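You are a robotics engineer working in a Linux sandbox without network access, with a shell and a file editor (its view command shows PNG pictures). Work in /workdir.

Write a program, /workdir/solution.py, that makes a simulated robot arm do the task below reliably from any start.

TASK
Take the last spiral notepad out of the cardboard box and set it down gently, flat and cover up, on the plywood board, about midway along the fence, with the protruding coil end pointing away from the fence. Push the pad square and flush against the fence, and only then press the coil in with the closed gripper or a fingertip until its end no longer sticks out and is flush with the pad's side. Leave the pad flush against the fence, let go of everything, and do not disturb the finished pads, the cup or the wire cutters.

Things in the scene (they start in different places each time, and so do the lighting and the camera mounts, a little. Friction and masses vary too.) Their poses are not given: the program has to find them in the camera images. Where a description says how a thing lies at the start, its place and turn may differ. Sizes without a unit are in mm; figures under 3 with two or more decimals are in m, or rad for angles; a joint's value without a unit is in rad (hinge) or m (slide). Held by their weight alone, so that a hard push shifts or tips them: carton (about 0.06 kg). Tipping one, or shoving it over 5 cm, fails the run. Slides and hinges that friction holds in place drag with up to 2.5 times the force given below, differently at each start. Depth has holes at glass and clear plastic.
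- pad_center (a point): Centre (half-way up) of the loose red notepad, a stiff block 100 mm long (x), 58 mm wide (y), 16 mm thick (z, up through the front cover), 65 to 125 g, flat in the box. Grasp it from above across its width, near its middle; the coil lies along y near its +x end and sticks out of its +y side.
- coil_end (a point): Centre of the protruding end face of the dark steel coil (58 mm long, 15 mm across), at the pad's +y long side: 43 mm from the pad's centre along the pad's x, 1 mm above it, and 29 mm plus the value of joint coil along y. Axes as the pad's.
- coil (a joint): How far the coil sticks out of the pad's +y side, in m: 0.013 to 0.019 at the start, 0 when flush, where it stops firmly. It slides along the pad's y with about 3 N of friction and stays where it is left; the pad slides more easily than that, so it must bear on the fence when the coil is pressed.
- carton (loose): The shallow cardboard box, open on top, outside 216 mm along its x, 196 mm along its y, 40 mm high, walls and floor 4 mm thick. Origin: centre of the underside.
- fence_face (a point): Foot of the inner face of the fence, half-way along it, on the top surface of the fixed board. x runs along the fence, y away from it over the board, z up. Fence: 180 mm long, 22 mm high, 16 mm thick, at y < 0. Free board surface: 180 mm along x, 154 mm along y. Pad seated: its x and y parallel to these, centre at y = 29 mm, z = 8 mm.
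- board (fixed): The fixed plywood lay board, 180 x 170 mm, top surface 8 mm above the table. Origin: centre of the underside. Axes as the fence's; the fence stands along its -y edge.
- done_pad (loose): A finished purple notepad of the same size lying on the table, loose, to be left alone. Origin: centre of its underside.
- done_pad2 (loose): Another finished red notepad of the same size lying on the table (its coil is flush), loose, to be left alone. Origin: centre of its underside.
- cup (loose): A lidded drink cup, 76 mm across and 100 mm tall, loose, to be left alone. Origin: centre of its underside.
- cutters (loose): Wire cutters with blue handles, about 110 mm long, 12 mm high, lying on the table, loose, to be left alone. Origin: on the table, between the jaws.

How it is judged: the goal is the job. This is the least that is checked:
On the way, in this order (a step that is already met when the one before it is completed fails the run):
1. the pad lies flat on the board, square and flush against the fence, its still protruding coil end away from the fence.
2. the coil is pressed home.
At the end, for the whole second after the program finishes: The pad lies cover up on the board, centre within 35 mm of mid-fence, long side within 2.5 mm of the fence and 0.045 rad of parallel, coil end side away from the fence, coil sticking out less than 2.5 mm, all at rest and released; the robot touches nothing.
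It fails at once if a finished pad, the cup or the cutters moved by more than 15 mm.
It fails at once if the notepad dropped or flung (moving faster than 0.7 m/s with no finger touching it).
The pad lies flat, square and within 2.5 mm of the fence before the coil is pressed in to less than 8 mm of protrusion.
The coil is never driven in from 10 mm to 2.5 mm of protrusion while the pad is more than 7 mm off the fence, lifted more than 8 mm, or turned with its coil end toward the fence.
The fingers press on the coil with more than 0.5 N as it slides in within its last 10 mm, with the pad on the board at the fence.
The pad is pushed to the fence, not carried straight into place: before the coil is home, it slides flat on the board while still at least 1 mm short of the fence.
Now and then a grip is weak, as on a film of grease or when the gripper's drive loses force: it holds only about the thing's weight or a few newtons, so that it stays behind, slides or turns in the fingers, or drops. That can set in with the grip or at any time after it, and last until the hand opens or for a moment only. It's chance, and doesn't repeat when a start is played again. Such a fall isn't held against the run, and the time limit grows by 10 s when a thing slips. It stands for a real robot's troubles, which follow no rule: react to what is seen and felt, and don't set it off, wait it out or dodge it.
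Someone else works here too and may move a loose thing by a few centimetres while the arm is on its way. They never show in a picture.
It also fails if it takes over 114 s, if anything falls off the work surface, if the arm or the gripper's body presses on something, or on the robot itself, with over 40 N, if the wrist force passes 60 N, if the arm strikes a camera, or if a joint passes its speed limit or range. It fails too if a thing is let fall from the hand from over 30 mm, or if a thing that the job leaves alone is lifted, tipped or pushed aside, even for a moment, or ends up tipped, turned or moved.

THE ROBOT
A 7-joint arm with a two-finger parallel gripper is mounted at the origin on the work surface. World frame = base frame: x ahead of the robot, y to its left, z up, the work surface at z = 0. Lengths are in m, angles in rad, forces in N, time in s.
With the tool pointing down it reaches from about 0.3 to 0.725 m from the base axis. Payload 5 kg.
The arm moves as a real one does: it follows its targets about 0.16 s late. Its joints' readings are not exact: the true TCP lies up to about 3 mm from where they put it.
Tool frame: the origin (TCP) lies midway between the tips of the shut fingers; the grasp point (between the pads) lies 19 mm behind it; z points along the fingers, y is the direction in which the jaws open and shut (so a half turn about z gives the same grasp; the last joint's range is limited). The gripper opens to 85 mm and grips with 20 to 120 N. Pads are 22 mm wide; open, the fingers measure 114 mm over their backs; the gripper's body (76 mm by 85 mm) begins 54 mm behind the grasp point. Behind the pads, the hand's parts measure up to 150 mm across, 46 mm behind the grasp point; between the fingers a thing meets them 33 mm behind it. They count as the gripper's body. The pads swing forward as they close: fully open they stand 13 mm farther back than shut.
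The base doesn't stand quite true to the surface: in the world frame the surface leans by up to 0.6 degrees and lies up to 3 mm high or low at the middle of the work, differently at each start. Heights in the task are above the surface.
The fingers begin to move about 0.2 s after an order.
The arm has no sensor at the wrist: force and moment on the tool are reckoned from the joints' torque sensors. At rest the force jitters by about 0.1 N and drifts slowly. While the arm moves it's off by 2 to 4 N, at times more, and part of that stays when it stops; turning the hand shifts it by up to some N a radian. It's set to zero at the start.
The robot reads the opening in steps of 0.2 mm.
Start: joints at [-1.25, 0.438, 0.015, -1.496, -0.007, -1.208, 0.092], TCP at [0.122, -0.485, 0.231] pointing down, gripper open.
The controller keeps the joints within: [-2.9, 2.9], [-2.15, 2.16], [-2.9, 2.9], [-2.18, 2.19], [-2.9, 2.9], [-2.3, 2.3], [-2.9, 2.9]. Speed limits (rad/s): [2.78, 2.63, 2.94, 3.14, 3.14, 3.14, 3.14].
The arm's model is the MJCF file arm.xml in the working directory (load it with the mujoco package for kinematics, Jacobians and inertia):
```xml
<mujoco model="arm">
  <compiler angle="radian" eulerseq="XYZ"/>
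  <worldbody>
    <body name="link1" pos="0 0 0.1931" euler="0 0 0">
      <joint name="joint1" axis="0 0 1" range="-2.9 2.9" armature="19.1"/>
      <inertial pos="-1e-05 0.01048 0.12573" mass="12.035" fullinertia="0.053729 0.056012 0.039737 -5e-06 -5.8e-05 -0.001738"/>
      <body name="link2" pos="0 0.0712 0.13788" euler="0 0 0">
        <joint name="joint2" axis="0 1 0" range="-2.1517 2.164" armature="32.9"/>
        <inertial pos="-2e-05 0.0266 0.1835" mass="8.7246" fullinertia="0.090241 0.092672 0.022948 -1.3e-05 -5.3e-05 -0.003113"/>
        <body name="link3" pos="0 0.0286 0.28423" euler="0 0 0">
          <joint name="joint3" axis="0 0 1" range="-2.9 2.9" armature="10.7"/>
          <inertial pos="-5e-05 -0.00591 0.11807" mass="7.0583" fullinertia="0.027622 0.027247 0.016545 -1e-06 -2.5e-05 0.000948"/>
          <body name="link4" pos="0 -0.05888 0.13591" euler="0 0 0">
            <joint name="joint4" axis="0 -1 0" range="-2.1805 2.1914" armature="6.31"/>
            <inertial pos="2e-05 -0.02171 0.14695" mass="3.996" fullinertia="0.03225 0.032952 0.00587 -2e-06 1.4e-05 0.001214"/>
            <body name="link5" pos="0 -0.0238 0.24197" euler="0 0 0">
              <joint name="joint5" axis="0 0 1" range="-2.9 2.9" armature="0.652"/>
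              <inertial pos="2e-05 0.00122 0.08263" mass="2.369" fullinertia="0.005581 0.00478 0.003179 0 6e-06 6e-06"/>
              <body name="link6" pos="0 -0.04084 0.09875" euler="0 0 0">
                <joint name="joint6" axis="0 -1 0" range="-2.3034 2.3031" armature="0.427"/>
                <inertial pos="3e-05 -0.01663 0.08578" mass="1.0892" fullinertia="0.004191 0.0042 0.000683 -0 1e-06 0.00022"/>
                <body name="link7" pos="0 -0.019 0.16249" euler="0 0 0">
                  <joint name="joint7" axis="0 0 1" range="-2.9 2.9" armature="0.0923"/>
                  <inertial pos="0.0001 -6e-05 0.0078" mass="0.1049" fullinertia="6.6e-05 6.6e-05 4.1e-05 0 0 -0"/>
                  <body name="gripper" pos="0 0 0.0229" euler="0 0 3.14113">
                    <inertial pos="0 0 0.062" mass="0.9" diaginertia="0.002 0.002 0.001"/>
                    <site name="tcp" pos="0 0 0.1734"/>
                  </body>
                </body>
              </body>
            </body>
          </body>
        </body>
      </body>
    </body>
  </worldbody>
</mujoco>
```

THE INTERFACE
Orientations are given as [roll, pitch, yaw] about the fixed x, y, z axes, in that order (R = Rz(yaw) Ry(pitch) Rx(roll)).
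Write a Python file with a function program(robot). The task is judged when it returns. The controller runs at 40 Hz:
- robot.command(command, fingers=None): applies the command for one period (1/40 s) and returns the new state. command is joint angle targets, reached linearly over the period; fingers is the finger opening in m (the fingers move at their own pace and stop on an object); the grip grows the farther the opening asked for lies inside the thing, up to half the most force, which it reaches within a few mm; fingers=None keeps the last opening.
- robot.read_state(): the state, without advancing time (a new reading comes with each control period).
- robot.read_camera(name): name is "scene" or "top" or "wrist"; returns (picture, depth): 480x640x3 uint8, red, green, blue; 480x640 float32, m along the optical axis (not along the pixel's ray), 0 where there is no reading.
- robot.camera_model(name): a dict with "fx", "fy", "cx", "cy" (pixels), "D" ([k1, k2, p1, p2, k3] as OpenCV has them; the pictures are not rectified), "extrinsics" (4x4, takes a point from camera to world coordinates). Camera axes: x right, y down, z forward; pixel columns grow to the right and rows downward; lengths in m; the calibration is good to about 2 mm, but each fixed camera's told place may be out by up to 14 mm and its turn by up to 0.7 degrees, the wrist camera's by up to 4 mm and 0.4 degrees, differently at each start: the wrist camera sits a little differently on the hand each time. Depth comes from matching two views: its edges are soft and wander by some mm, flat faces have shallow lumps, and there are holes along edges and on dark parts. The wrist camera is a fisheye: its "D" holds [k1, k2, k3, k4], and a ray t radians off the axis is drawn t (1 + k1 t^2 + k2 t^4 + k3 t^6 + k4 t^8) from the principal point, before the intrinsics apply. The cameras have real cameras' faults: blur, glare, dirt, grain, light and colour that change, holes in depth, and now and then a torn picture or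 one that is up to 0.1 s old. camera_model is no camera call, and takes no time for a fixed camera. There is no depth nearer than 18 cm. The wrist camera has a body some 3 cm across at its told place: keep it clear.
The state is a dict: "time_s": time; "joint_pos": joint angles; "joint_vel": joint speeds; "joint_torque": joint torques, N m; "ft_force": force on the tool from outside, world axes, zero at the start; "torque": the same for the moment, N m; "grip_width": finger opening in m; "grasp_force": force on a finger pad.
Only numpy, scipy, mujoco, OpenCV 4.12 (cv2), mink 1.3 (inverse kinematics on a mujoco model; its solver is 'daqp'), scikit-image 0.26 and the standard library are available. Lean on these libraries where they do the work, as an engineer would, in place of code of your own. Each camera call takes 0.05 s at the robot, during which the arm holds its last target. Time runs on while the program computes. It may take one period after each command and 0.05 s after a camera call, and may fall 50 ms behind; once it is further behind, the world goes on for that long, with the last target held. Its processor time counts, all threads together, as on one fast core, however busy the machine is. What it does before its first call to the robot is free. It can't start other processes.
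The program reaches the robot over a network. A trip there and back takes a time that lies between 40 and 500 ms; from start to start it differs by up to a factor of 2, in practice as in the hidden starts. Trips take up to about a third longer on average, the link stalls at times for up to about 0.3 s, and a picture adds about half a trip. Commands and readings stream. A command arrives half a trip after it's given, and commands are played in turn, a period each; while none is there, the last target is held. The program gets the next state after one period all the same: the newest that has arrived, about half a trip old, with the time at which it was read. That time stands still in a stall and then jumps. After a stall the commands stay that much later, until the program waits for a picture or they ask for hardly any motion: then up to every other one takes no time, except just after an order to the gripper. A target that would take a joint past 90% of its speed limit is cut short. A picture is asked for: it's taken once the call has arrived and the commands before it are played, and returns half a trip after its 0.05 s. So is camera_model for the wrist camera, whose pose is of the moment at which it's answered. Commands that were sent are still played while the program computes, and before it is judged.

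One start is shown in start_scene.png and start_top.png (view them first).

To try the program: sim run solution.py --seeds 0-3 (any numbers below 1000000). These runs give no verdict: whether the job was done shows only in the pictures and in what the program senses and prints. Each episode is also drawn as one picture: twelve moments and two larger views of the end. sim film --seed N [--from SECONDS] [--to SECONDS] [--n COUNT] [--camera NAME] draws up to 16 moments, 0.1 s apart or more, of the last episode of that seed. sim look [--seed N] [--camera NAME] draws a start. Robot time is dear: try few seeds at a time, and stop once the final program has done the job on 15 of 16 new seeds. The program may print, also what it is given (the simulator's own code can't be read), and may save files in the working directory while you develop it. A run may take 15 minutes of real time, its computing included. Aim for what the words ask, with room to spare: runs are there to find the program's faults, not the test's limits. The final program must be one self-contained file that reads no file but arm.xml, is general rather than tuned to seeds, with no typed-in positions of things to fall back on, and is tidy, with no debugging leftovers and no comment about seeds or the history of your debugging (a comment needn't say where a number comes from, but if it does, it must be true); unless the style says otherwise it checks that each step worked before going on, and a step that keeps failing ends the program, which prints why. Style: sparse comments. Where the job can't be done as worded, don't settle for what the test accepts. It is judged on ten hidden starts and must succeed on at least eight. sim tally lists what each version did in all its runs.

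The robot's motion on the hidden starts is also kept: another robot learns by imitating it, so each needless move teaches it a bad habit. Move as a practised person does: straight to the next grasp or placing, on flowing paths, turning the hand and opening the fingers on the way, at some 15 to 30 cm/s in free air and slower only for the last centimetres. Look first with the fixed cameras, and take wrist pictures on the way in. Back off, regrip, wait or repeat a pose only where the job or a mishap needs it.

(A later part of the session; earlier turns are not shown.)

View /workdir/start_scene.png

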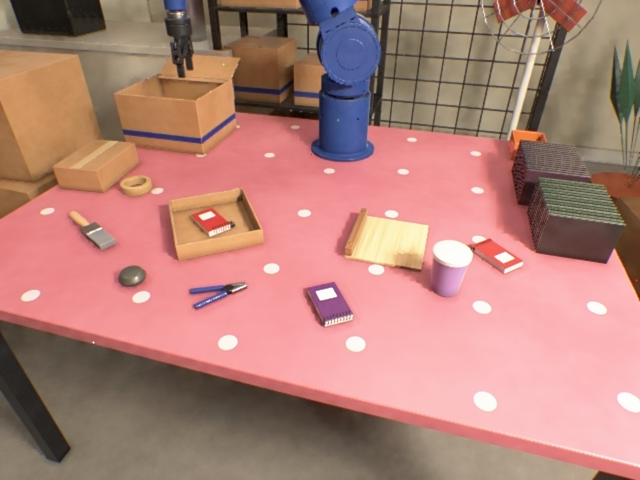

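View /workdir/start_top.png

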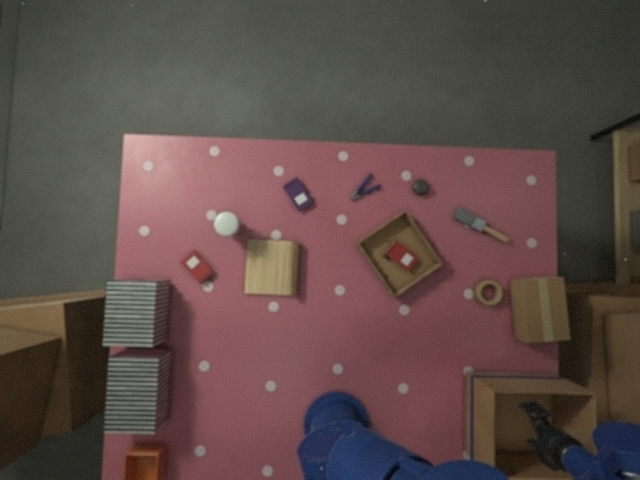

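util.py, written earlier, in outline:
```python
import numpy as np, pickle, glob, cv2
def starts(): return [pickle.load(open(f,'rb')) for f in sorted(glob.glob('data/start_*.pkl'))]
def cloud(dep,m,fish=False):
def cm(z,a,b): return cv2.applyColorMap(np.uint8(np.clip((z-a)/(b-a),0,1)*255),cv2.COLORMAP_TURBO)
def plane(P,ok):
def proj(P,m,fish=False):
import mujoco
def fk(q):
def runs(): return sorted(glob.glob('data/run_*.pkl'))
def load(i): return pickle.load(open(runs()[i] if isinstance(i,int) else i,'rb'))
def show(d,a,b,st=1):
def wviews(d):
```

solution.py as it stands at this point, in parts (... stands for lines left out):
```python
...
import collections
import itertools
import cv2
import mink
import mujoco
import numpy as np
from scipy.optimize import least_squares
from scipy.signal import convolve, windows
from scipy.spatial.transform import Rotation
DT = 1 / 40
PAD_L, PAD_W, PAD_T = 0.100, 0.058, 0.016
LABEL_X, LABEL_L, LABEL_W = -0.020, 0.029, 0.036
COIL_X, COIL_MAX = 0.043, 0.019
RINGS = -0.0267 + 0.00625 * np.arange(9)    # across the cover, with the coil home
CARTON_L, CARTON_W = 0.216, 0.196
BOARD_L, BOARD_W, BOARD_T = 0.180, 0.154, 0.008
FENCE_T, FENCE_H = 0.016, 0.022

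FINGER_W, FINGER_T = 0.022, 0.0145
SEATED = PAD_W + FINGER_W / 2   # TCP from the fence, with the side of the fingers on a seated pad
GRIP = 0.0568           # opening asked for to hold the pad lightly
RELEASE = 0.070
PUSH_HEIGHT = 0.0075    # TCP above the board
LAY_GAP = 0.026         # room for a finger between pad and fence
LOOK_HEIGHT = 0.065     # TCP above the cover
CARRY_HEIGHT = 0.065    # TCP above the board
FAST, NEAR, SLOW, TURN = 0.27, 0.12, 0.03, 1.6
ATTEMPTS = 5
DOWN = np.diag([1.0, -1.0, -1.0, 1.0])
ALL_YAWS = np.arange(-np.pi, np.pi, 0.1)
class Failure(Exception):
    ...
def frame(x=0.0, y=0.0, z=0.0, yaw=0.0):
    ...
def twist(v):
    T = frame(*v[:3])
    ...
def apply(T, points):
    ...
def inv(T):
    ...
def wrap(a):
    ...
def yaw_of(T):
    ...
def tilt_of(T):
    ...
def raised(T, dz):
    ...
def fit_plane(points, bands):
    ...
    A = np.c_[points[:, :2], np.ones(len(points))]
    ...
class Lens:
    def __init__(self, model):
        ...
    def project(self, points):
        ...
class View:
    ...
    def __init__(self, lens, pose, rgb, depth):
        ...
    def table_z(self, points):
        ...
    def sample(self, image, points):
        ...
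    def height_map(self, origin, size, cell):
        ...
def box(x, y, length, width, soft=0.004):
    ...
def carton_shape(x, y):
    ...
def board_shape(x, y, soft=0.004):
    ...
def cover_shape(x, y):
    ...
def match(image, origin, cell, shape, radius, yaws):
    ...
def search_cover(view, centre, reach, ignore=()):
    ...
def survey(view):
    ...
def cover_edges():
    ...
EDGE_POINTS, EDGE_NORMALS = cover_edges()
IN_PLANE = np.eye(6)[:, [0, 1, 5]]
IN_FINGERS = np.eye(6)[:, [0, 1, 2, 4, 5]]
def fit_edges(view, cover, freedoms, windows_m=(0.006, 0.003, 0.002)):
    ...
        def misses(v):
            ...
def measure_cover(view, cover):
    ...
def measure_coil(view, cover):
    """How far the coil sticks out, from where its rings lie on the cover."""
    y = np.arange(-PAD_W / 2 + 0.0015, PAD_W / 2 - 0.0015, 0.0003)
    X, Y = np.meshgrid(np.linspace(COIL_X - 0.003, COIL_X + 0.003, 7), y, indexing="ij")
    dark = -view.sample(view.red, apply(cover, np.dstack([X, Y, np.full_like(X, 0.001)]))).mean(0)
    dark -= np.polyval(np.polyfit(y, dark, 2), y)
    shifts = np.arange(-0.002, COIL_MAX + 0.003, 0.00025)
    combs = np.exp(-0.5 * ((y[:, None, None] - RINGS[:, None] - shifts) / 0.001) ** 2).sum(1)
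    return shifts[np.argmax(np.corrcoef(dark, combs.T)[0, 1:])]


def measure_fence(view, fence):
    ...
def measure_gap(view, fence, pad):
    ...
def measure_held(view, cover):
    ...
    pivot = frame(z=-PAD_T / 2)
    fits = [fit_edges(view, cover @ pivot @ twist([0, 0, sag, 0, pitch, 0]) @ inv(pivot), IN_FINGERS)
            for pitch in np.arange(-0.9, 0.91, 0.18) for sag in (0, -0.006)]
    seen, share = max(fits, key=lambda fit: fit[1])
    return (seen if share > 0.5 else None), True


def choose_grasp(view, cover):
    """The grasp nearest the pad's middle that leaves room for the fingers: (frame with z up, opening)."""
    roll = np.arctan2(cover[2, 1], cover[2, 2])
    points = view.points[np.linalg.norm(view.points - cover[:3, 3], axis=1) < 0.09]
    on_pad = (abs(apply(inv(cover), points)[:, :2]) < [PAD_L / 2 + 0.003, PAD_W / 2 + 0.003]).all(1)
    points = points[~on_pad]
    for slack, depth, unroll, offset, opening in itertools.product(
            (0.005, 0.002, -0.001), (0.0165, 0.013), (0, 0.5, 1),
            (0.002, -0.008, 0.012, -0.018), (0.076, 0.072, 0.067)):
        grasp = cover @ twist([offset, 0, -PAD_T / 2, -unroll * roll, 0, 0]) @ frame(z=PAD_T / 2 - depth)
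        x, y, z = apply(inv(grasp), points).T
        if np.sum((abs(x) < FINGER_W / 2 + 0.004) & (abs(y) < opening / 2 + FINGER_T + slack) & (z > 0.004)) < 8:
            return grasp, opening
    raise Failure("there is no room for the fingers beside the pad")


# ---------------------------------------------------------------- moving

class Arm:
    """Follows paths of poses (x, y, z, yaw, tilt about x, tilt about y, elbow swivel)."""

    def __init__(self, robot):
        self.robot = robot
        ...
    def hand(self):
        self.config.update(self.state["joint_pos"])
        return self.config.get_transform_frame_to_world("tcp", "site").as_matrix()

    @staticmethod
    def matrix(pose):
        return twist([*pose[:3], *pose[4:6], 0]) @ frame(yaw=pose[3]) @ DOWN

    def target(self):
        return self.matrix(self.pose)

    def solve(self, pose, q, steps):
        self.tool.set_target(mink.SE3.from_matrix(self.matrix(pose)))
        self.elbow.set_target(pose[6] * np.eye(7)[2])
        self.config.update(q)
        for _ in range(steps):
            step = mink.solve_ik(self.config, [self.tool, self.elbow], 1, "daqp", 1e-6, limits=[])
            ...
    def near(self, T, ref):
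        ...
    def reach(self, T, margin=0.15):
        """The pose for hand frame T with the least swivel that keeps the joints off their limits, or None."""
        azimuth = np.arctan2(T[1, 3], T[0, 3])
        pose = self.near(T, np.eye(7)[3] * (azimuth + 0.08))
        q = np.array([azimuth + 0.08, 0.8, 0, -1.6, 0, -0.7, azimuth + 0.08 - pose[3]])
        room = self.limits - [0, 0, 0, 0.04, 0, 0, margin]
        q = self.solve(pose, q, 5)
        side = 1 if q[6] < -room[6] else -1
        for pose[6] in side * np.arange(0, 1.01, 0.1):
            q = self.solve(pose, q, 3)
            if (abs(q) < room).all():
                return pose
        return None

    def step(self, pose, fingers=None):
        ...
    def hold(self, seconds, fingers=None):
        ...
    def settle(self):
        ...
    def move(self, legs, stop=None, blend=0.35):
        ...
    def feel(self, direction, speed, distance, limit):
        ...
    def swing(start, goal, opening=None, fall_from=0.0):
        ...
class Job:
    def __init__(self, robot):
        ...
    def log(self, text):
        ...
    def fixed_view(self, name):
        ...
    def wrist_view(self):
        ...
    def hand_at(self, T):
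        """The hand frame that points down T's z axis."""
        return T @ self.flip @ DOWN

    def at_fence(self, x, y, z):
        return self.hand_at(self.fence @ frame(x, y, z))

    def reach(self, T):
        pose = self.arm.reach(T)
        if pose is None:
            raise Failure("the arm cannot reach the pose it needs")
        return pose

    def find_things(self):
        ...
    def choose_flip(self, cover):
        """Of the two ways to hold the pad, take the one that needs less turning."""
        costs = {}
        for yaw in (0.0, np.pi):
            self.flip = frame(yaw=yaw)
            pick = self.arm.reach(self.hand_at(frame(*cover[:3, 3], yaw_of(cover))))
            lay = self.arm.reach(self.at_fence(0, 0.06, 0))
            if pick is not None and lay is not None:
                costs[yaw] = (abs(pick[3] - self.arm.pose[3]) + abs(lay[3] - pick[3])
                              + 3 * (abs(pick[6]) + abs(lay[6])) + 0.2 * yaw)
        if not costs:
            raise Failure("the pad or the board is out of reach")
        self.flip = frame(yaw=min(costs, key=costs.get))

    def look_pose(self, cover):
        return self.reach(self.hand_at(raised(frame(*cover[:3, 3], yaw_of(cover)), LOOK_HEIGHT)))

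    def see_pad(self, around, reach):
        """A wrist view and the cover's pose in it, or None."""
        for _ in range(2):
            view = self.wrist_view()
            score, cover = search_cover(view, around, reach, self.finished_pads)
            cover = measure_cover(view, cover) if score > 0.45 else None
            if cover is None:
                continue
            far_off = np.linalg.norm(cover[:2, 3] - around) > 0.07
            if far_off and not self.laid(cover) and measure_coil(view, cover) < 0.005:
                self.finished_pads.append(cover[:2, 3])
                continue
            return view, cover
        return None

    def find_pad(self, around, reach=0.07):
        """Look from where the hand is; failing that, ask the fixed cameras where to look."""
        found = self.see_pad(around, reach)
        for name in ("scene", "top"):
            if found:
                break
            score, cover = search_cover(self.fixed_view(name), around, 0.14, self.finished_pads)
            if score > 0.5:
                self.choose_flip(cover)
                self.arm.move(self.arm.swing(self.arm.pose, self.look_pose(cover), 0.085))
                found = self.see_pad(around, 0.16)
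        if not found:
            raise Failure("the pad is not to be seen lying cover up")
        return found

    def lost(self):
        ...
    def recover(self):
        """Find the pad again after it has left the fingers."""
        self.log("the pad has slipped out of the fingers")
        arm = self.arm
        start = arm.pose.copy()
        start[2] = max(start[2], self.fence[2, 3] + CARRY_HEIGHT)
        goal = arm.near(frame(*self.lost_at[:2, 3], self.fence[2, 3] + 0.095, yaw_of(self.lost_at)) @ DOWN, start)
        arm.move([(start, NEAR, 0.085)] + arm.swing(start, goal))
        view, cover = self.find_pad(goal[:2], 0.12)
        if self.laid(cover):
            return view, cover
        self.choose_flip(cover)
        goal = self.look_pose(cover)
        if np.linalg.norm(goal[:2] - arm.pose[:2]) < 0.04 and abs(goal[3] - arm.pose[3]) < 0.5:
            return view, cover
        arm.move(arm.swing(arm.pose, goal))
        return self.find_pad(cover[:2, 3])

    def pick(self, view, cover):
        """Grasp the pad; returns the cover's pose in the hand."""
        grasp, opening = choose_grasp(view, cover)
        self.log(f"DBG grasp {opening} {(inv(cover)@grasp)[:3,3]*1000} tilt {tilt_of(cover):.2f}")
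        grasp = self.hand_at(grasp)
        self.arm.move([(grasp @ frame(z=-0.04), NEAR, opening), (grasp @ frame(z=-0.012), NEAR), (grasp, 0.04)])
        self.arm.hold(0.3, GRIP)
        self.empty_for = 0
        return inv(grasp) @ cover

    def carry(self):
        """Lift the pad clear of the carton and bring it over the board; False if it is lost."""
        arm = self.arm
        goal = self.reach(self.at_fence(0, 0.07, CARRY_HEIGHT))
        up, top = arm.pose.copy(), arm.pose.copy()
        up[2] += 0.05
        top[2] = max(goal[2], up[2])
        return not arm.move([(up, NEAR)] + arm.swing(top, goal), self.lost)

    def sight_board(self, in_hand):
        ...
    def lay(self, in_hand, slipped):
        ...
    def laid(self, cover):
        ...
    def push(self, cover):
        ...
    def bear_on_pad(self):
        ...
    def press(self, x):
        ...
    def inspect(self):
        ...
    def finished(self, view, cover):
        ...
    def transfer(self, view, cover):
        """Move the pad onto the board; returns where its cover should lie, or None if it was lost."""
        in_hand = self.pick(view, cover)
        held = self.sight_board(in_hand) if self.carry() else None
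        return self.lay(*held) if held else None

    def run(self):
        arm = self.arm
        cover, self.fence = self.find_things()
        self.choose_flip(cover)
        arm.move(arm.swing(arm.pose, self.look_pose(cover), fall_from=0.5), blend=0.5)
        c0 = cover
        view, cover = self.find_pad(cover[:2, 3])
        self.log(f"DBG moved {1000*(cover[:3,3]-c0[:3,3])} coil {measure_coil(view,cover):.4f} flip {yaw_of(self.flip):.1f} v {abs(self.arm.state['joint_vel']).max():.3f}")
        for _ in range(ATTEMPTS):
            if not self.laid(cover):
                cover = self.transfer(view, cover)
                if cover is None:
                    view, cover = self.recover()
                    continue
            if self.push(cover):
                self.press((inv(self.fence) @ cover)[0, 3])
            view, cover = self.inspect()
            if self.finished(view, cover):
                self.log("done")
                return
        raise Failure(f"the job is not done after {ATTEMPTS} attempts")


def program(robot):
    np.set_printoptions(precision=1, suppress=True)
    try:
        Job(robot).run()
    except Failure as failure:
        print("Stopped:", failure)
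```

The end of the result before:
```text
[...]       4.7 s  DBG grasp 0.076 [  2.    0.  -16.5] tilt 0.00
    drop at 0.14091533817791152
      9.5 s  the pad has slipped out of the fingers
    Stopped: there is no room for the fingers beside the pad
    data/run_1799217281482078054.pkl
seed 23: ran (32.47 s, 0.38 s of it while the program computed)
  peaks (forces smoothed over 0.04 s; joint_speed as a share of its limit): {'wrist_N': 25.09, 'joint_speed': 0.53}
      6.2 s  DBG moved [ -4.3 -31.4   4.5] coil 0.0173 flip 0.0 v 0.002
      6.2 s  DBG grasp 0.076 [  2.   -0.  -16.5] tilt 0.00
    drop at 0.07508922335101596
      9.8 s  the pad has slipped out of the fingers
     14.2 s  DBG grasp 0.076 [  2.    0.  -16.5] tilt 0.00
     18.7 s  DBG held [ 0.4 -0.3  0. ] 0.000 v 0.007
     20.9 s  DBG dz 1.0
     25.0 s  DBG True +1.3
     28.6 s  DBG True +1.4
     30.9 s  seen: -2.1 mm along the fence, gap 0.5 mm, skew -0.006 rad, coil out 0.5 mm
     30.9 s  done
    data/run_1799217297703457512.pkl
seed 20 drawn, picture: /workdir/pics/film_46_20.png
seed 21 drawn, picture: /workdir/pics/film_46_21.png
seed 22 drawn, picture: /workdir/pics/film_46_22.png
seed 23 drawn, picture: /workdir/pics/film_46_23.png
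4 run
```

```bash
cd /workdir; python -c "
from util import *
import solution as S
R=[]
for f,i in (('1799217279588350132',-1),('1799217281482078054',-1),('1799217301782645018',1),('1799217297703457512',1),('1799217301782645018',3),('1799217301782645018',4)):
  W=list(wviews(load('data/run_%s.pkl'%f)));w=W[i];R.append(cv2.resize(w[0][90:360,140:500,::-1],(640,480),interpolation=cv2.INTER_CUBIC))
  V=S.View(S.Lens(w[2]),w[2]['extrinsics'],*w[:2]);sc,c=S.search_cover(V,w[3][:2,3],.12);c=S.measure_cover(V,c);print(sc,c[:3,3],c[2,:3],S.measure_coil(V,c))
cv2.imwrite('m.png',np.vstack([np.hstack(R[:3]),np.hstack(R[3:])]))
"
```

View /workdir/m.png

```text
0.6563575863838196 [ 0.4482 -0.0806  0.0362] [0.0092 0.5269 0.8499] 0.012750000000000001
0.7713841199874878 [0.5461 0.0454 0.0139] [0. 0. 1.] 0.015250000000000001
0.8147864937782288 [0.5563 0.0566 0.0198] [0. 0. 1.] 0.014750000000000001
0.825721025466919 [0.4935 0.1303 0.0219] [0. 0. 1.] 0.01575
0.8384483456611633 [ 0.5368 -0.3166  0.0287] [0. 0. 1.] 0.006750000000000001
0.8460814356803894 [ 0.5345 -0.316   0.029 ] [0. 0. 1.] 0.0002500000000000002
```

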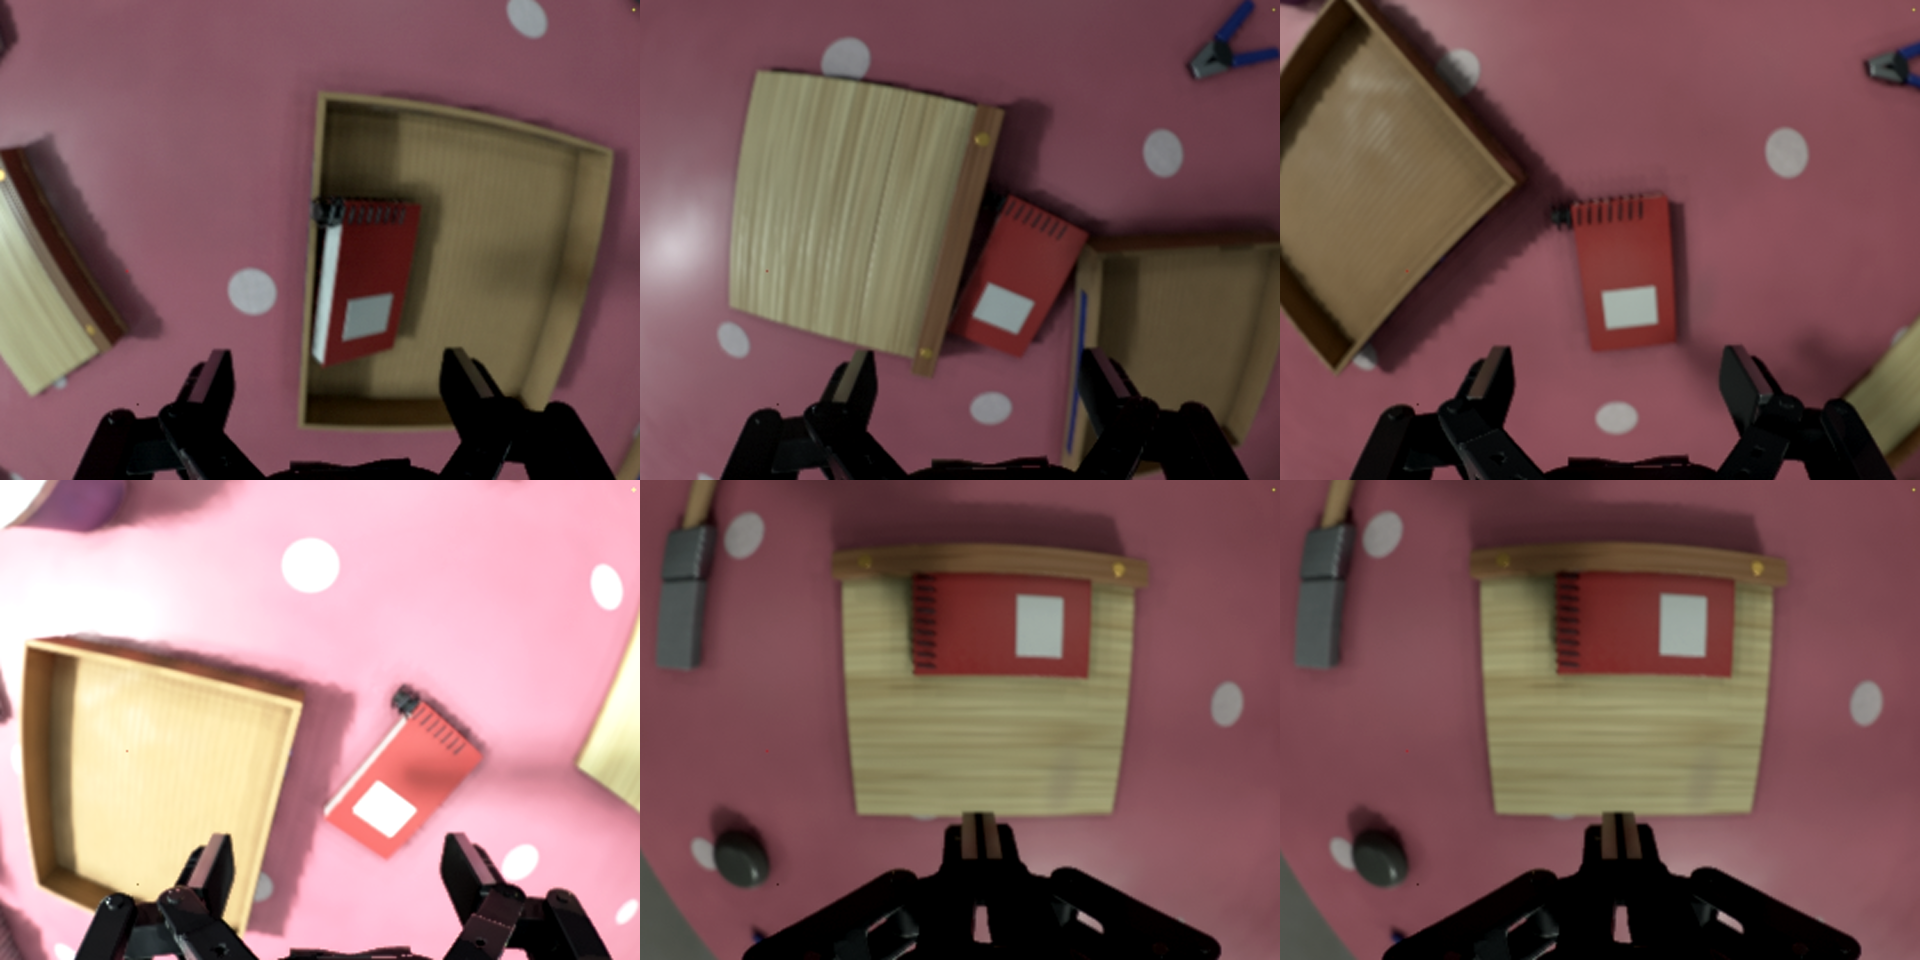

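```bash
cd /workdir; python - <<'E'
s=open('solution.py').read()
a=s.index("def choose_grasp");b=s.index("# ---------------------------------------------------------------- moving")
s=s[:a]+'''def in_the_way(points, opening, slack):
    """Which points, in a frame at the TCP with z up, the fingers would meet going down or closing."""
    x, y, z = np.abs(points[:, 0]), np.abs(points[:, 1]), points[:, 2]
    hit = (x < 0.04) & (y < 0.075) & (z > 0.05)
    for width in (opening, PAD_W):
        tip = 0.013 * (width / 0.085) ** 2.7 - 0.0015
        beyond = y - width / 2 - slack
        hit |= (x < FINGER_W / 2 + 0.004) & (((beyond < TIP_T) & (z > tip)) | ((beyond < FINGER_T) & (z > tip + TIP_L)))
    return hit


def choose_grasp(view, cover):
    """The grasp nearest the pad's middle that leaves room for the fingers.

    Returns the TCP's frame with z up, the cover's pose in that frame once gripped, and the opening.
    """
    roll = np.arctan2(cover[2, 1], cover[2, 2])
    points = view.points[np.linalg.norm(view.points - cover[:3, 3], axis=1) < 0.11]
    on_pad = (abs(apply(inv(cover), points)) < [PAD_L / 2 + 0.003, PAD_W / 2 + 0.003, 0.02]).all(1)
    points = points[~on_pad]
    for slack, depth, unroll, offset, opening in itertools.product(
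            (0.004, 0.0015, -0.001), (0.0165, 0.013), (0, 0.4, 0.8) if roll else (0,),
            (0.002, -0.008, 0.012, -0.018, 0.02, -0.028), (0.076, 0.072, 0.067)):
        grasp = cover @ twist([offset, 0, -PAD_T / 2, -unroll * roll, 0, 0]) @ frame(z=PAD_T / 2 - depth)
        if in_the_way(apply(inv(grasp), points), opening, slack).sum() < 8:
            return grasp, frame(-offset, 0, depth), opening
    raise Failure("there is no room for the fingers beside the pad")


'''+s[b:]
s=s.replace("FINGER_W, FINGER_T = 0.022, 0.0145\n","FINGER_W, FINGER_T = 0.022, 0.0145\nTIP_L, TIP_T = 0.007, 0.007     # the thinner end of a finger\n")
s=s.replace("grasp, opening = choose_grasp","grasp, gripped, opening = choose_grasp").replace("        return inv(grasp) @ cover\n","        return inv(self.flip @ DOWN) @ gripped\n")
s=s.replace('''        return self.lay(*held) if held else None''','''        if held is None:
            return None
        in_hand, slipped = held
        return self.lay(in_hand, slipped or tilt_of(cover) > 0)''')
s=s.replace('''    shifts = np.arange(-0.002, COIL_MAX + 0.003, 0.00025)
''','''    # The rings repeat, so depth decides whether there is a stub beside the pad at all.
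    p = apply(inv(cover), view.points)
    beside = p[(abs(p[:, 0] - COIL_X) < 0.004) & (abs(p[:, 1] - PAD_W / 2 - 0.004) < 0.0015), 2]
    no_stub = np.sum(beside < -0.012) > max(5, np.sum(beside > -0.008))
    shifts = np.arange(-0.002, 0.0045 if no_stub else COIL_MAX + 0.003, 0.00025)
''')
open('solution.py','w').write(s)
E
python -c "
from util import *
import solution as S,time
for f in ('1799217279588350132','1799217281482078054'):
  w=list(wviews(load('data/run_%s.pkl'%f)))[-1]
  V=S.View(S.Lens(w[2]),w[2]['extrinsics'],*w[:2]);sc,c=S.search_cover(V,w[3][:2,3],.12);c=S.measure_cover(V,c);t=time.time()
  try: g,h,o=S.choose_grasp(V,c);print(h[:3,3],o,S.tilt_of(g))
  except S.Failure as e: print(e)
  print(time.time()-t)
for f in runs()[15:]:
  d=load(f);W=list(wviews(d));L=S.Lens(W[0][2]);o=[]
  for w in (W[0],W[-2],W[-1]):
    V=S.View(L,w[2]['extrinsics'],*w[:2]);sc,c=S.search_cover(V,w[3][:2,3],.12);c=S.measure_cover(V,c)
    if c is None: o.append(None);continue
    p=S.apply(S.inv(c),V.points);b=p[(abs(p[:,0]-.043)<.004)&(abs(p[:,1]-.033)<.0015),2]
    o.append((round(1e3*S.measure_coil(V,c),1).item(),int((b<-.012).sum()),int((b>-.008).sum()),round(sc,2)))
    if w is W[0]: g,h,op=S.choose_grasp(V,c);o.append((h[0,3].item(),h[2,3].item(),op))
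  G=np.array([(l[2]['grasp_force'],l[2]['grip_width']) for l in d['log']]);k=(G[:,1]>.05)&(G[:,0]>.3)
  print(o,'weak',int((G[k,0]<22).sum()))
"
```

```text
[0.008 0.    0.013] 0.076 0.5550561227690152
0.1058511734008789
there is no room for the fingers beside the pad
0.03502845764160156
[(19.8, 0, 15, 0.97), (-0.002, 0.0165, 0.076), None, (0.3, 16, 0, 0.88)] weak 2
[(19.5, 0, 19, 0.96), (-0.002, 0.0165, 0.076), None, (0.0, 18, 0, 0.87)] weak 0
[(15.0, 0, 18, 0.96), (-0.002, 0.0165, 0.076), None, (0.3, 17, 0, 0.87)] weak 1
[(17.5, 0, 22, 0.95), (-0.002, 0.0165, 0.076), None, (0.5, 14, 0, 0.86)] weak 0
[(18.0, 0, 25, 0.97), (-0.002, 0.0165, 0.076), None, (0.3, 24, 0, 0.89)] weak 3
[(14.5, 1, 9, 0.93), (-0.002, 0.0165, 0.076), None, (0.0, 16, 0, 0.87)] weak 9
[(17.8, 0, 24, 0.97), (-0.002, 0.0165, 0.076), None, (0.5, 21, 0, 0.89)] weak 1
[(14.8, 0, 20, 0.96), (-0.002, 0.0165, 0.076), None, (0.5, 21, 0, 0.88)] weak 1
[(16.2, 0, 24, 0.97), (-0.002, 0.0165, 0.076), None, (0.7, 14, 0, 0.89)] weak 0
[(19.0, 0, 4, 0.94), (-0.002, 0.0165, 0.076), None, (0.5, 16, 0, 0.88)] weak 7
[(17.5, 0, 25, 0.98), (-0.002, 0.0165, 0.076), None, (0.3, 18, 0, 0.87)] weak 2
[(19.5, 0, 28, 0.97), (-0.002, 0.0165, 0.076), None, (0.5, 16, 0, 0.89)] weak 1
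[(18.5, 0, 29, 0.96), (-0.002, 0.0165, 0.076), None, (0.3, 15, 0, 0.89)] weak 1
[(16.8, 0, 23, 0.97), (-0.002, 0.0165, 0.076), None, (0.3, 21, 0, 0.84)] weak 3
[(14.2, 0, 10, 0.94), (-0.002, 0.0165, 0.076), (14.2, 0, 10, 0.94), (-0.002, 0.0165, 0.076), (0.3, 20, 5, 0.66)] weak 1
[(15.5, 0, 19, 0.96), (-0.002, 0.0165, 0.076), (14.2, 0, 19, 0.85), (15.3, 0, 21, 0.77)] weak 0
[(17.0, 0, 21, 0.96), (0.008, 0.0165, 0.076), None, (0.5, 19, 0, 0.91)] weak 4
[(14.8, 0, 12, 0.97), (-0.002, 0.0165, 0.076), (0.3, 18, 0, 0.84), (0.3, 20, 0, 0.85)] weak 43
```

```bash
cd /workdir; sed -i 's/if far_off and not self.laid(cover) and measure_coil/if far_off and tilt_of(cover) == 0 and not self.laid(cover) and measure_coil/' solution.py
cat > t11.py <<'E'
import numpy as np, solution as S
Q0=np.array([-1.25,0.438,0.015,-1.496,-0.007,-1.208,0.092])
class R:
    def __init__(s): s.q=Q0.copy();s.t=0;s.Q=[]
    def read_state(s): return dict(time_s=s.t,joint_pos=s.q,joint_vel=0*s.q,ft_force=np.zeros(3),grip_width=.057,grasp_force=20)
    def command(s,q,f=None): s.q=q.copy();s.t+=.025;s.Q.append(s.q);return s.read_state()
rng=np.random.default_rng(1);lim=np.array([2.78,2.63,2.94,3.14,3.14,3.14,3.14])
class V: points=np.zeros((1,3))
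for it in range(150):
    r=R();J=S.Job.__new__(S.Job);J.robot=r;J.arm=A=S.Arm(r);J.log=lambda t:0;J.flip=S.frame();A.feel=lambda *a:True;J.find_pad=lambda *a:0
    J.bear_on_pad=lambda:S.SEATED
    sg=rng.choice([-1,1]);c=S.frame(rng.uniform(.36,.66),sg*rng.uniform(.08,.35),.02,0);yaw=np.arctan2(c[1,3],c[0,3])+np.pi+rng.uniform(-.5,.5) if it%2 else rng.uniform(-3.14,3.14)
    c=c@S.frame(yaw=yaw);J.fence=S.frame(rng.uniform(.4,.66),-sg*rng.uniform(.07,.29)-.07,.008,rng.uniform(-.42,.42))
    try:
        J.choose_flip(c);A.move(A.swing(A.pose,J.look_pose(c),fall_from=.5),blend=.5);c=c@S.frame(*rng.uniform(-.03,.03,2),0,rng.uniform(-.15,.15))
        h=J.pick(V,c);e1=np.abs(A.q-r.q).max();J.carry();cv=J.lay(h,False);J.push(cv);J.press(0);J.inspect()
    except S.Failure as e: print(it,e,c[:2,3],J.fence[:2,3]);continue
    Q=np.array(r.Q);v=(abs(np.diff(Q,axis=0))/.025/lim).max();cl=(abs(Q)>=A.limits-1e-9).sum(0)
    if v>.75 or cl.any(): print(it,'v %.2f'%v,cl,'e1 %.3f'%e1,c[:2,3].round(2),J.fence[:2,3].round(2),abs(Q[:,2]).max().round(2))
print('ok')
E
python t11.py
(cat solution.py; echo "DROP=(0.02,0.15)"; cat stress.py rec.py) > dev.py; sim run dev.py --seeds 20 | grep -v -e "on the board" -e "against the" -e "is home"  -e printed
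```

```text
49 the arm cannot reach the pose it needs [0.6492677  0.28594684] [ 0.58803375 -0.31714974]
52 v 3.64 [0 0 0 0 0 0 0] e1 0.000 [ 0.41 -0.22] [0.64 0.19] 0.02
59 the arm cannot reach the pose it needs [ 0.42552672 -0.08091404] [0.41796345 0.01978213]
123 v 0.87 [0 0 0 0 0 0 0] e1 0.000 [0.43 0.11] [ 0.64 -0.31] 0.5
ok
seed 20: ran (28.87 s, 0.38 s of it while the program computed)
  peaks (forces smoothed over 0.04 s; joint_speed as a share of its limit): {'wrist_N': 27.64, 'joint_speed': 0.54}
      4.2 s  DBG moved [20.4 47.7  2.4] coil 0.0143 flip 0.0 v 0.003
      4.2 s  DBG grasp 0.076 [  2.   -0.  -16.5] tilt 0.00
    drop at 0.031495302595880376
      7.6 s  the pad has slipped out of the fingers
      9.7 s  DBG grasp 0.076 [ 12.  -0. -13.] tilt 0.54
     14.5 s  DBG held [-1.3  0.  -0. ] 0.000 v 0.002
     17.4 s  DBG dz 2.4
     21.8 s  DBG True +0.2
     25.0 s  DBG True +0.2
     27.4 s  seen: -2.8 mm along the fence, gap 0.0 mm, skew +0.006 rad, coil out 0.3 mm
     27.4 s  done
    data/run_1799217463110892230.pkl
seed 20 drawn, picture: /workdir/pics/film_47_20.png
1 run
```

```bash
cd /workdir; python - <<'E'
import re
s=open('solution.py').read()
a=s.index("        azimuth = np.arctan2(T[1, 3]");b=s.index("    def step(")
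s=s[:a]+'''        azimuth = np.arctan2(T[1, 3], T[0, 3]) + 0.08
        pose = self.near(T, np.eye(7)[3] * azimuth)
        room = self.limits - [0, 0, 0, 0.04, 0, 0, margin]
        for pose[3] in (pose[3], pose[3] - np.copysign(2 * np.pi, pose[3] - azimuth)):
            pose[6] = 0
            q = self.solve(pose, np.array([azimuth, 0.8, 0, -1.6, 0, -0.7, azimuth - pose[3]]), 5)
            side = 1 if q[6] < -room[6] else -1
            for pose[6] in side * np.arange(0, 1.01, 0.1):
                q = self.solve(pose, q, 3)
                if (abs(q) < room).all() and q[3] < -0.3:
                    return pose
        return None

'''+s[b:]
s=s.replace('''            pick = self.arm.reach(self.hand_at(frame(*cover[:3, 3], yaw_of(cover))))
            lay = self.arm.reach(self.at_fence(0, 0.06, 0))
''','''            pick, lay = self.arm.reach(self.over_pad(cover)), self.arm.reach(self.over_board())
''')
s=s.replace('''    def look_pose(self, cover):
        return self.reach(self.hand_at(raised(frame(*cover[:3, 3], yaw_of(cover)), LOOK_HEIGHT)))

''','')
s=s.replace('''    def reach(self, T):
''','''    def over_pad(self, cover):
        return self.hand_at(raised(frame(*cover[:3, 3], yaw_of(cover)), LOOK_HEIGHT))

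    def over_board(self):
        return self.at_fence(0, 0.07, CARRY_HEIGHT)

    def reach(self, T):
''')
s=s.replace("self.look_pose(cover)","self.reach(self.over_pad(cover))").replace("self.reach(self.at_fence(0, 0.07, CARRY_HEIGHT))","self.reach(self.over_board())")
s=''.join(l for l in s.splitlines(True) if 'DBG' not in l and 'c0 = cover' not in l and 'set_printoptions' not in l)
s=s.replace('''    def target(self):
        return self.matrix(self.pose)

''','')
open('solution.py','w').write(s)
E
sed -i 's/J.look_pose(c)/J.reach(J.over_pad(c))/' t11.py; python t11.py; sed -n '/^class Arm/,$p' solution.py
```

```text
56 the arm cannot reach behind the pad [ 0.37185642 -0.1859892 ] [0.65116553 0.21832553]
98 v 2.27 [  0 211   0   0   0 402   0] e1 0.000 [0.69 0.34] [ 0.48 -0.28] 0.02
135 v 0.69 [ 0  0  0 53  0  0  0] e1 0.011 [ 0.34 -0.13] [0.49 0.08] 0.02
ok
class Arm:
    """Follows paths of poses (x, y, z, yaw, tilt about x, tilt about y, elbow swivel)."""

    def __init__(self, robot):
        self.robot = robot
        model = mujoco.MjModel.from_xml_path("arm.xml")
        self.limits = model.jnt_range[:, 1] - 0.03
        self.config = mink.Configuration(model)
        self.tool = mink.FrameTask("tcp", "site", 1.0, 0.3)
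        self.elbow = mink.PostureTask(model, 0.1 * np.eye(7)[2])
        self.state = robot.read_state()
        self.q = self.state["joint_pos"].copy()
        self.forces = collections.deque(maxlen=12)
        self.stale = 0
        self.pose = np.r_[self.hand()[:3, 3], yaw_of(self.hand()), 0, 0, self.q[2]]

    def hand(self):
        self.config.update(self.state["joint_pos"])
        return self.config.get_transform_frame_to_world("tcp", "site").as_matrix()

    @staticmethod
    def matrix(pose):
        return twist([*pose[:3], *pose[4:6], 0]) @ frame(yaw=pose[3]) @ DOWN

    def solve(self, pose, q, steps):
        self.tool.set_target(mink.SE3.from_matrix(self.matrix(pose)))
        self.elbow.set_target(pose[6] * np.eye(7)[2])
        self.config.update(q)
        for _ in range(steps):
            step = mink.solve_ik(self.config, [self.tool, self.elbow], 1, "daqp", 1e-6, limits=[])
            self.config.integrate_inplace(step / max(1, 2 * abs(step).max()), 1)
        return self.config.q

    def near(self, T, ref):
        """The pose for hand frame T that has ref's swivel and the yaw nearest to ref's."""
        tilt = Rotation.align_vectors([T[:3, 2]], [[0, 0, -1]])[0].as_rotvec()
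        yaw = yaw_of(twist([0, 0, 0, *-tilt]) @ T)
        return np.r_[T[:3, 3], ref[3] + wrap(yaw - ref[3]), tilt[:2], ref[6]]

    def reach(self, T, margin=0.15):
        """The pose for hand frame T with the least swivel that keeps the joints off their limits, or None."""
        azimuth = np.arctan2(T[1, 3], T[0, 3]) + 0.08
        pose = self.near(T, np.eye(7)[3] * azimuth)
        room = self.limits - [0, 0, 0, 0.04, 0, 0, margin]
        for pose[3] in (pose[3], pose[3] - np.copysign(2 * np.pi, pose[3] - azimuth)):
            pose[6] = 0
            q = self.solve(pose, np.array([azimuth, 0.8, 0, -1.6, 0, -0.7, azimuth - pose[3]]), 5)
            side = 1 if q[6] < -room[6] else -1
            for pose[6] in side * np.arange(0, 1.01, 0.1):
                q = self.solve(pose, q, 3)
                if (abs(q) < room).all() and q[3] < -0.3:
                    return pose
        return None

    def step(self, pose, fingers=None):
        self.pose = pose
        self.q = self.solve(pose, self.q, 2)
        state = self.robot.command(np.clip(self.q, -self.limits, self.limits), fingers)
        self.stale = self.stale + 1 if state["time_s"] == self.state["time_s"] else 0
        self.state = state
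        self.forces.append(state["ft_force"])

    def hold(self, seconds, fingers=None):
        for _ in range(round(seconds / DT)):
            self.step(self.pose, fingers)

    def settle(self):
        """Wait until the readings, which come late, show the arm all but there."""
        for _ in range(60):
            self.step(self.pose)
            if abs(self.state["joint_pos"] - self.q).max() < 0.006 and abs(self.state["joint_vel"]).max() < 0.06:
                break

    def move(self, legs, stop=None, blend=0.35):
        """Flow through legs of (pose or hand frame, speed[, opening]); True if stop() cut it short."""
        poses, times, openings = [self.pose], [0.0], []
        for goal, speed, *opening in legs:
            goal = self.near(goal, poses[-1]) if goal.ndim == 2 else goal
            change = goal - poses[-1]
            times.append(times[-1] + max(np.linalg.norm(change[:3]) / speed, abs(change[3:]).max() / TURN, 1e-3))
            poses.append(goal)
            openings.append(opening[0] if opening else None)
        kernel = windows.hann(round(blend / DT) + 1)
        lead = len(kernel) - 1
        clock = np.arange(-lead, np.ceil(times[-1] / DT) + lead) * DT
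        path = np.array([np.interp(clock, times, column) for column in np.transpose(poses)]).T
        path = convolve(path, kernel[:, None] / kernel.sum(), "valid")
        i, rate, stopped = 0.0, 1.0, False
        while i < len(path) - 1 and rate > 0:
            i = min(i + rate, len(path) - 1)
            leg = np.clip(np.searchsorted(times, i * DT - blend / 2) - 1, 0, len(legs) - 1)
            self.step(np.array([np.interp(i, np.arange(len(path)), column) for column in path.T]), openings[leg])
            stopped = stopped or bool(stop and stop())
            if stopped:
                rate -= 1.5 * DT / blend
        return stopped

    def feel(self, direction, speed, distance, limit):
        """Creep along direction until it is resisted by limit newtons; False if it never is."""
        zero = np.median(self.forces, axis=0)
        start, gone, waited = self.pose, 0.0, 0.0
        while (zero - self.state["ft_force"]) @ direction < limit:
            if gone >= distance:
                waited += DT
                if waited > 0.8:
                    return False
            elif self.stale < 3:
                gone += speed * DT
            self.step(start + np.r_[gone * direction, 0, 0, 0, 0])
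        return True

    @staticmethod
    def swing(start, goal, opening=None, fall_from=0.0):
        """Legs from start to goal that keep clear of the base and arrive softly."""
        length = max(np.linalg.norm(goal[:2] - start[:2]), 0.05)
        closest = min(0.42, np.hypot(*start[:2]), np.hypot(*goal[:2]))
        legs = []
        for s in [*np.linspace(0, 1 - 0.012 / length, 13)[1:], 1.0]:
            pose = start + s * (goal - start)
            pose[:2] *= max(1, closest / np.hypot(*pose[:2]))
            pose[2] = np.interp(s, [fall_from, 1], [start[2], goal[2]])
            legs.append((pose, FAST if s < 1 else 0.07, opening))
        return legs


# ---------------------------------------------------------------- the job

class Job:
    def __init__(self, robot):
        self.robot, self.arm = robot, Arm(robot)
        wrist = robot.camera_model("wrist")
        self.lens = Lens(wrist)
        self.mount = inv(self.arm.hand()) @ wrist["extrinsics"]
        self.fence = None
        self.flip = frame()
        self.finished_pads = []
        self.empty_for, self.lost_at = 0, None
        self.seated = None

    def log(self, text):
        print(f"{self.arm.state['time_s']:5.1f} s  {text}")

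    def fixed_view(self, name):
        model = self.robot.camera_model(name)
        return View(Lens(model), np.array(model["extrinsics"]), *self.robot.read_camera(name))

    def wrist_view(self):
        self.arm.settle()
        picture = self.robot.read_camera("wrist")
        self.arm.state = self.robot.read_state()
        return View(self.lens, self.arm.hand() @ self.mount, *picture)

    def hand_at(self, T):
        """The hand frame that points down T's z axis."""
        return T @ self.flip @ DOWN

    def at_fence(self, x, y, z):
        return self.hand_at(self.fence @ frame(x, y, z))

    def over_pad(self, cover):
        return self.hand_at(raised(frame(*cover[:3, 3], yaw_of(cover)), LOOK_HEIGHT))

    def over_board(self):
        return self.at_fence(0, 0.07, CARRY_HEIGHT)

    def reach(self, T):
        pose = self.arm.reach(T)
        if pose is None:
            raise Failure("the arm cannot reach the pose it needs")
        return pose

    def find_things(self):
        for name in ("top", "scene", "top", "scene"):
            found = survey(self.fixed_view(name))
            if found:
                return found
        raise Failure("the fixed cameras do not show the boxed pad and the board")

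    def choose_flip(self, cover):
        """Of the two ways to hold the pad, take the one that needs less turning."""
        costs = {}
        for yaw in (0.0, np.pi):
            self.flip = frame(yaw=yaw)
            pick, lay = self.arm.reach(self.over_pad(cover)), self.arm.reach(self.over_board())
            if pick is not None and lay is not None:
                costs[yaw] = (abs(pick[3] - self.arm.pose[3]) + abs(lay[3] - pick[3])
                              + 3 * (abs(pick[6]) + abs(lay[6])) + 0.2 * yaw)
        if not costs:
            raise Failure("the pad or the board is out of reach")
        self.flip = frame(yaw=min(costs, key=costs.get))

    def see_pad(self, around, reach):
        """A wrist view and the cover's pose in it, or None."""
        for _ in range(2):
            view = self.wrist_view()
            score, cover = search_cover(view, around, reach, self.finished_pads)
            cover = measure_cover(view, cover) if score > 0.45 else None
            if cover is None:
                continue
            far_off = np.linalg.norm(cover[:2, 3] - around) > 0.07
            if far_off and tilt_of(cover) == 0 and not self.laid(cover) and measure_coil(view, cover) < 0.005:
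                self.finished_pads.append(cover[:2, 3])
                continue
            return view, cover
        return None

    def find_pad(self, around, reach=0.07):
        """Look from where the hand is; failing that, ask the fixed cameras where to look."""
        found = self.see_pad(around, reach)
        for name in ("scene", "top"):
            if found:
                break
            score, cover = search_cover(self.fixed_view(name), around, 0.14, self.finished_pads)
            if score > 0.5:
                self.choose_flip(cover)
                self.arm.move(self.arm.swing(self.arm.pose, self.reach(self.over_pad(cover)), 0.085))
                found = self.see_pad(around, 0.16)
        if not found:
            raise Failure("the pad is not to be seen lying cover up")
        return found

    def lost(self):
        state = self.arm.state
        empty = state["grip_width"] < PAD_W + 0.001 and state["grasp_force"] < 0.25
        self.empty_for = self.empty_for + 1 if empty else 0
        if self.empty_for == 1:
            self.lost_at = self.arm.hand()
        return self.empty_for >= 4

    def recover(self):
        """Find the pad again after it has left the fingers."""
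        self.log("the pad has slipped out of the fingers")
        arm = self.arm
        start = arm.pose.copy()
        start[2] = max(start[2], self.fence[2, 3] + CARRY_HEIGHT)
        goal = arm.near(frame(*self.lost_at[:2, 3], self.fence[2, 3] + 0.095, yaw_of(self.lost_at)) @ DOWN, start)
        arm.move([(start, NEAR, 0.085)] + arm.swing(start, goal))
        view, cover = self.find_pad(goal[:2], 0.12)
        if self.laid(cover):
            return view, cover
        self.choose_flip(cover)
        goal = self.reach(self.over_pad(cover))
        if np.linalg.norm(goal[:2] - arm.pose[:2]) < 0.04 and abs(goal[3] - arm.pose[3]) < 0.5:
            return view, cover
        arm.move(arm.swing(arm.pose, goal))
        return self.find_pad(cover[:2, 3])

    def pick(self, view, cover):
        """Grasp the pad; returns the cover's pose in the hand."""
        grasp, gripped, opening = choose_grasp(view, cover)
        grasp = self.hand_at(grasp)
        self.arm.move([(grasp @ frame(z=-0.04), NEAR, opening), (grasp @ frame(z=-0.012), NEAR), (grasp, 0.04)])
        self.arm.hold(0.3, GRIP)
        self.empty_for = 0
        return inv(self.flip @ DOWN) @ gripped

    def carry(self):
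        """Lift the pad clear of the carton and bring it over the board; False if it is lost."""
        arm = self.arm
        goal = self.reach(self.over_board())
        up, top = arm.pose.copy(), arm.pose.copy()
        up[2] += 0.05
        top[2] = max(goal[2], up[2])
        return not arm.move([(up, NEAR)] + arm.swing(top, goal), self.lost)

    def sight_board(self, in_hand):
        """Measure the fence and the held pad in one picture; returns (cover in hand, slipped), or None if lost."""
        for _ in range(3):
            view = self.wrist_view()
            self.lost()
            if self.empty_for:
                return None
            hand = self.arm.hand()
            fence = measure_fence(view, self.fence)
            seen, slipped = measure_held(view, hand @ in_hand)
            if fence is not None and seen is not None:
                # The jaws centre the pad, so any sideways offset seen is the camera mount's.
                shift = frame(y=-np.clip((inv(hand) @ seen)[1, 3], -0.005, 0.005))
                self.mount = shift @ self.mount
                self.fence = hand @ shift @ inv(hand) @ fence
                return (shift @ inv(hand) @ seen, True) if slipped else (in_hand, False)
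        raise Failure("the wrist camera cannot make out the " + ("fence" if fence is None else "held pad"))

    def lay(self, in_hand, slipped):
        """Set the pad down short of the fence and let go; returns where its cover lies, or None if it is lost."""
        arm = self.arm
        cover = self.fence @ frame(0.005, LAY_GAP + PAD_W / 2, PAD_T)
        hand = cover @ inv(in_hand)
        doubt = 0.004 if slipped else 0.0013
        if arm.move([(raised(hand, 0.03), NEAR), (raised(hand, 0.008 + doubt), 0.08), (raised(hand, doubt), 0.02)],
                    self.lost):
            return None
        touched = arm.feel(np.array([0, 0, -1.0]), 0.0015, 2 * doubt + 0.002, 3.5)
        self.lost()
        if self.empty_for:
            return None
        self.log("the pad is on the board" if touched else "the pad is lowered, but no touch was felt")
        arm.hold(0.15, RELEASE)
        return cover

    def laid(self, cover):
        """Whether the pad lies on the board so that a push will seat it."""
        pad = inv(self.fence) @ cover
        x, y, z = pad[:3, 3]
        return abs(x) < 0.025 and 0.02 < y < 0.11 and abs(z - PAD_T) < 0.005 and abs(yaw_of(pad)) < 0.35

    def push(self, cover):
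        """Push the pad to the fence with the flat side of the shut fingers; False if it does not seat."""
        arm = self.arm
        pad = inv(self.fence) @ cover
        x = pad[0, 3]
        behind = pad[1, 3] + PAD_W / 2 + FINGER_W / 2 + 0.009 + 0.03 * abs(yaw_of(pad))
        options = []
        for yaw in (np.pi / 2, -np.pi / 2):
            self.flip = frame(yaw=yaw)
            pose = arm.reach(self.at_fence(x, behind, 0.028), margin=0.3)
            if pose is not None:
                options.append((abs(pose[3] - arm.pose[3]) + 3 * abs(pose[6]) + 0.1 * yaw, yaw, pose))
        if not options:
            raise Failure("the arm cannot reach behind the pad")
        _, yaw, over = min(options, key=lambda option: option[0])
        self.flip = frame(yaw=yaw)
        up = arm.pose.copy()
        up[2] = max(up[2], over[2] - 0.002)
        arm.move([(up, NEAR), (over, NEAR, 0.0),
                  (self.at_fence(x, behind, PUSH_HEIGHT + 0.005), 0.06),
                  (self.at_fence(x, behind - 0.008, PUSH_HEIGHT), SLOW),
                  (self.at_fence(x, SEATED + 0.003, PUSH_HEIGHT), SLOW)])
        self.seated = self.bear_on_pad()
        self.log("the pad is against the fence" if self.seated else "the pad does not stop at the fence")
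        return self.seated is not None

    def bear_on_pad(self):
        """Creep toward the fence to a firm stop; returns the TCP's distance from it, or None if that is wrong."""
        touched = self.arm.feel(-self.fence[:3, 1], 0.003, 0.008, 6.0)
        y = apply(inv(self.fence), self.arm.hand()[:3, 3])[1]
        return y if touched and abs(y - SEATED) < 0.0045 else None

    def press(self, x):
        """Go round the coil's end and drive it in until the fingers are back at the pad's side.

        The fingers drift toward the pad's middle: friction the other way would lever it off the fence.
        """
        coil, flush = x + COIL_X, self.seated
        clear = flush + COIL_MAX + 0.008
        self.arm.move([(self.at_fence(x, flush + 0.009, PUSH_HEIGHT), SLOW),
                       (self.at_fence(x + 0.014, clear, PUSH_HEIGHT + 0.002), 0.08),
                       (self.at_fence(coil + 0.005, clear, PUSH_HEIGHT + 0.002), 0.08),
                       (self.at_fence(coil + 0.003, clear - 0.007, PUSH_HEIGHT), SLOW),
                       (self.at_fence(coil - 0.003, flush + 0.001, PUSH_HEIGHT), 0.025)])
        self.log("the coil is home" if self.bear_on_pad() else "the coil does not stop at the pad's side")

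    def inspect(self):
        """Draw back until the fingers are off the pad, then rise and look."""
        x, y, z = apply(inv(self.fence), self.arm.pose[:3])
        look_y = 0.06 - 0.055 * self.flip[1, 0]
        self.arm.move([(self.at_fence(x - 0.007, y + 0.011, z + 0.001), SLOW),
                       (self.at_fence(x - 0.01, y + 0.016, z + 0.03), NEAR),
                       (self.at_fence(0.01, look_y, LOOK_HEIGHT + 0.012), 0.2),
                       (self.at_fence(0.01, look_y, LOOK_HEIGHT + 0.02), 0.06)])
        return self.find_pad(apply(self.fence, np.array([0, PAD_W, 0]))[:2])

    def finished(self, view, cover):
        pad = inv(self.fence) @ cover
        gap, skew, coil = measure_gap(view, self.fence, pad), yaw_of(pad), measure_coil(view, cover)
        self.log(f"seen: {1000 * pad[0, 3]:+.1f} mm along the fence, gap {1000 * gap:.1f} mm, "
                 f"skew {skew:+.3f} rad, coil out {1000 * coil:.1f} mm")
        return self.laid(cover) and gap < 0.002 and abs(skew) < 0.03 and coil < 0.002

    def transfer(self, view, cover):
        """Move the pad onto the board; returns where its cover should lie, or None if it was lost."""
        in_hand = self.pick(view, cover)
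        held = self.sight_board(in_hand) if self.carry() else None
        if held is None:
            return None
        in_hand, slipped = held
        return self.lay(in_hand, slipped or tilt_of(cover) > 0)

    def run(self):
        arm = self.arm
        cover, self.fence = self.find_things()
        self.choose_flip(cover)
        arm.move(arm.swing(arm.pose, self.reach(self.over_pad(cover)), fall_from=0.5), blend=0.5)
        view, cover = self.find_pad(cover[:2, 3])
        for _ in range(ATTEMPTS):
            if not self.laid(cover):
                cover = self.transfer(view, cover)
                if cover is None:
                    view, cover = self.recover()
                    continue
            if self.push(cover):
                self.press((inv(self.fence) @ cover)[0, 3])
            view, cover = self.inspect()
            if self.finished(view, cover):
                self.log("done")
                return
        raise Failure(f"the job is not done after {ATTEMPTS} attempts")


def program(robot):
    try:
        Job(robot).run()
    except Failure as failure:
        print("Stopped:", failure)
```

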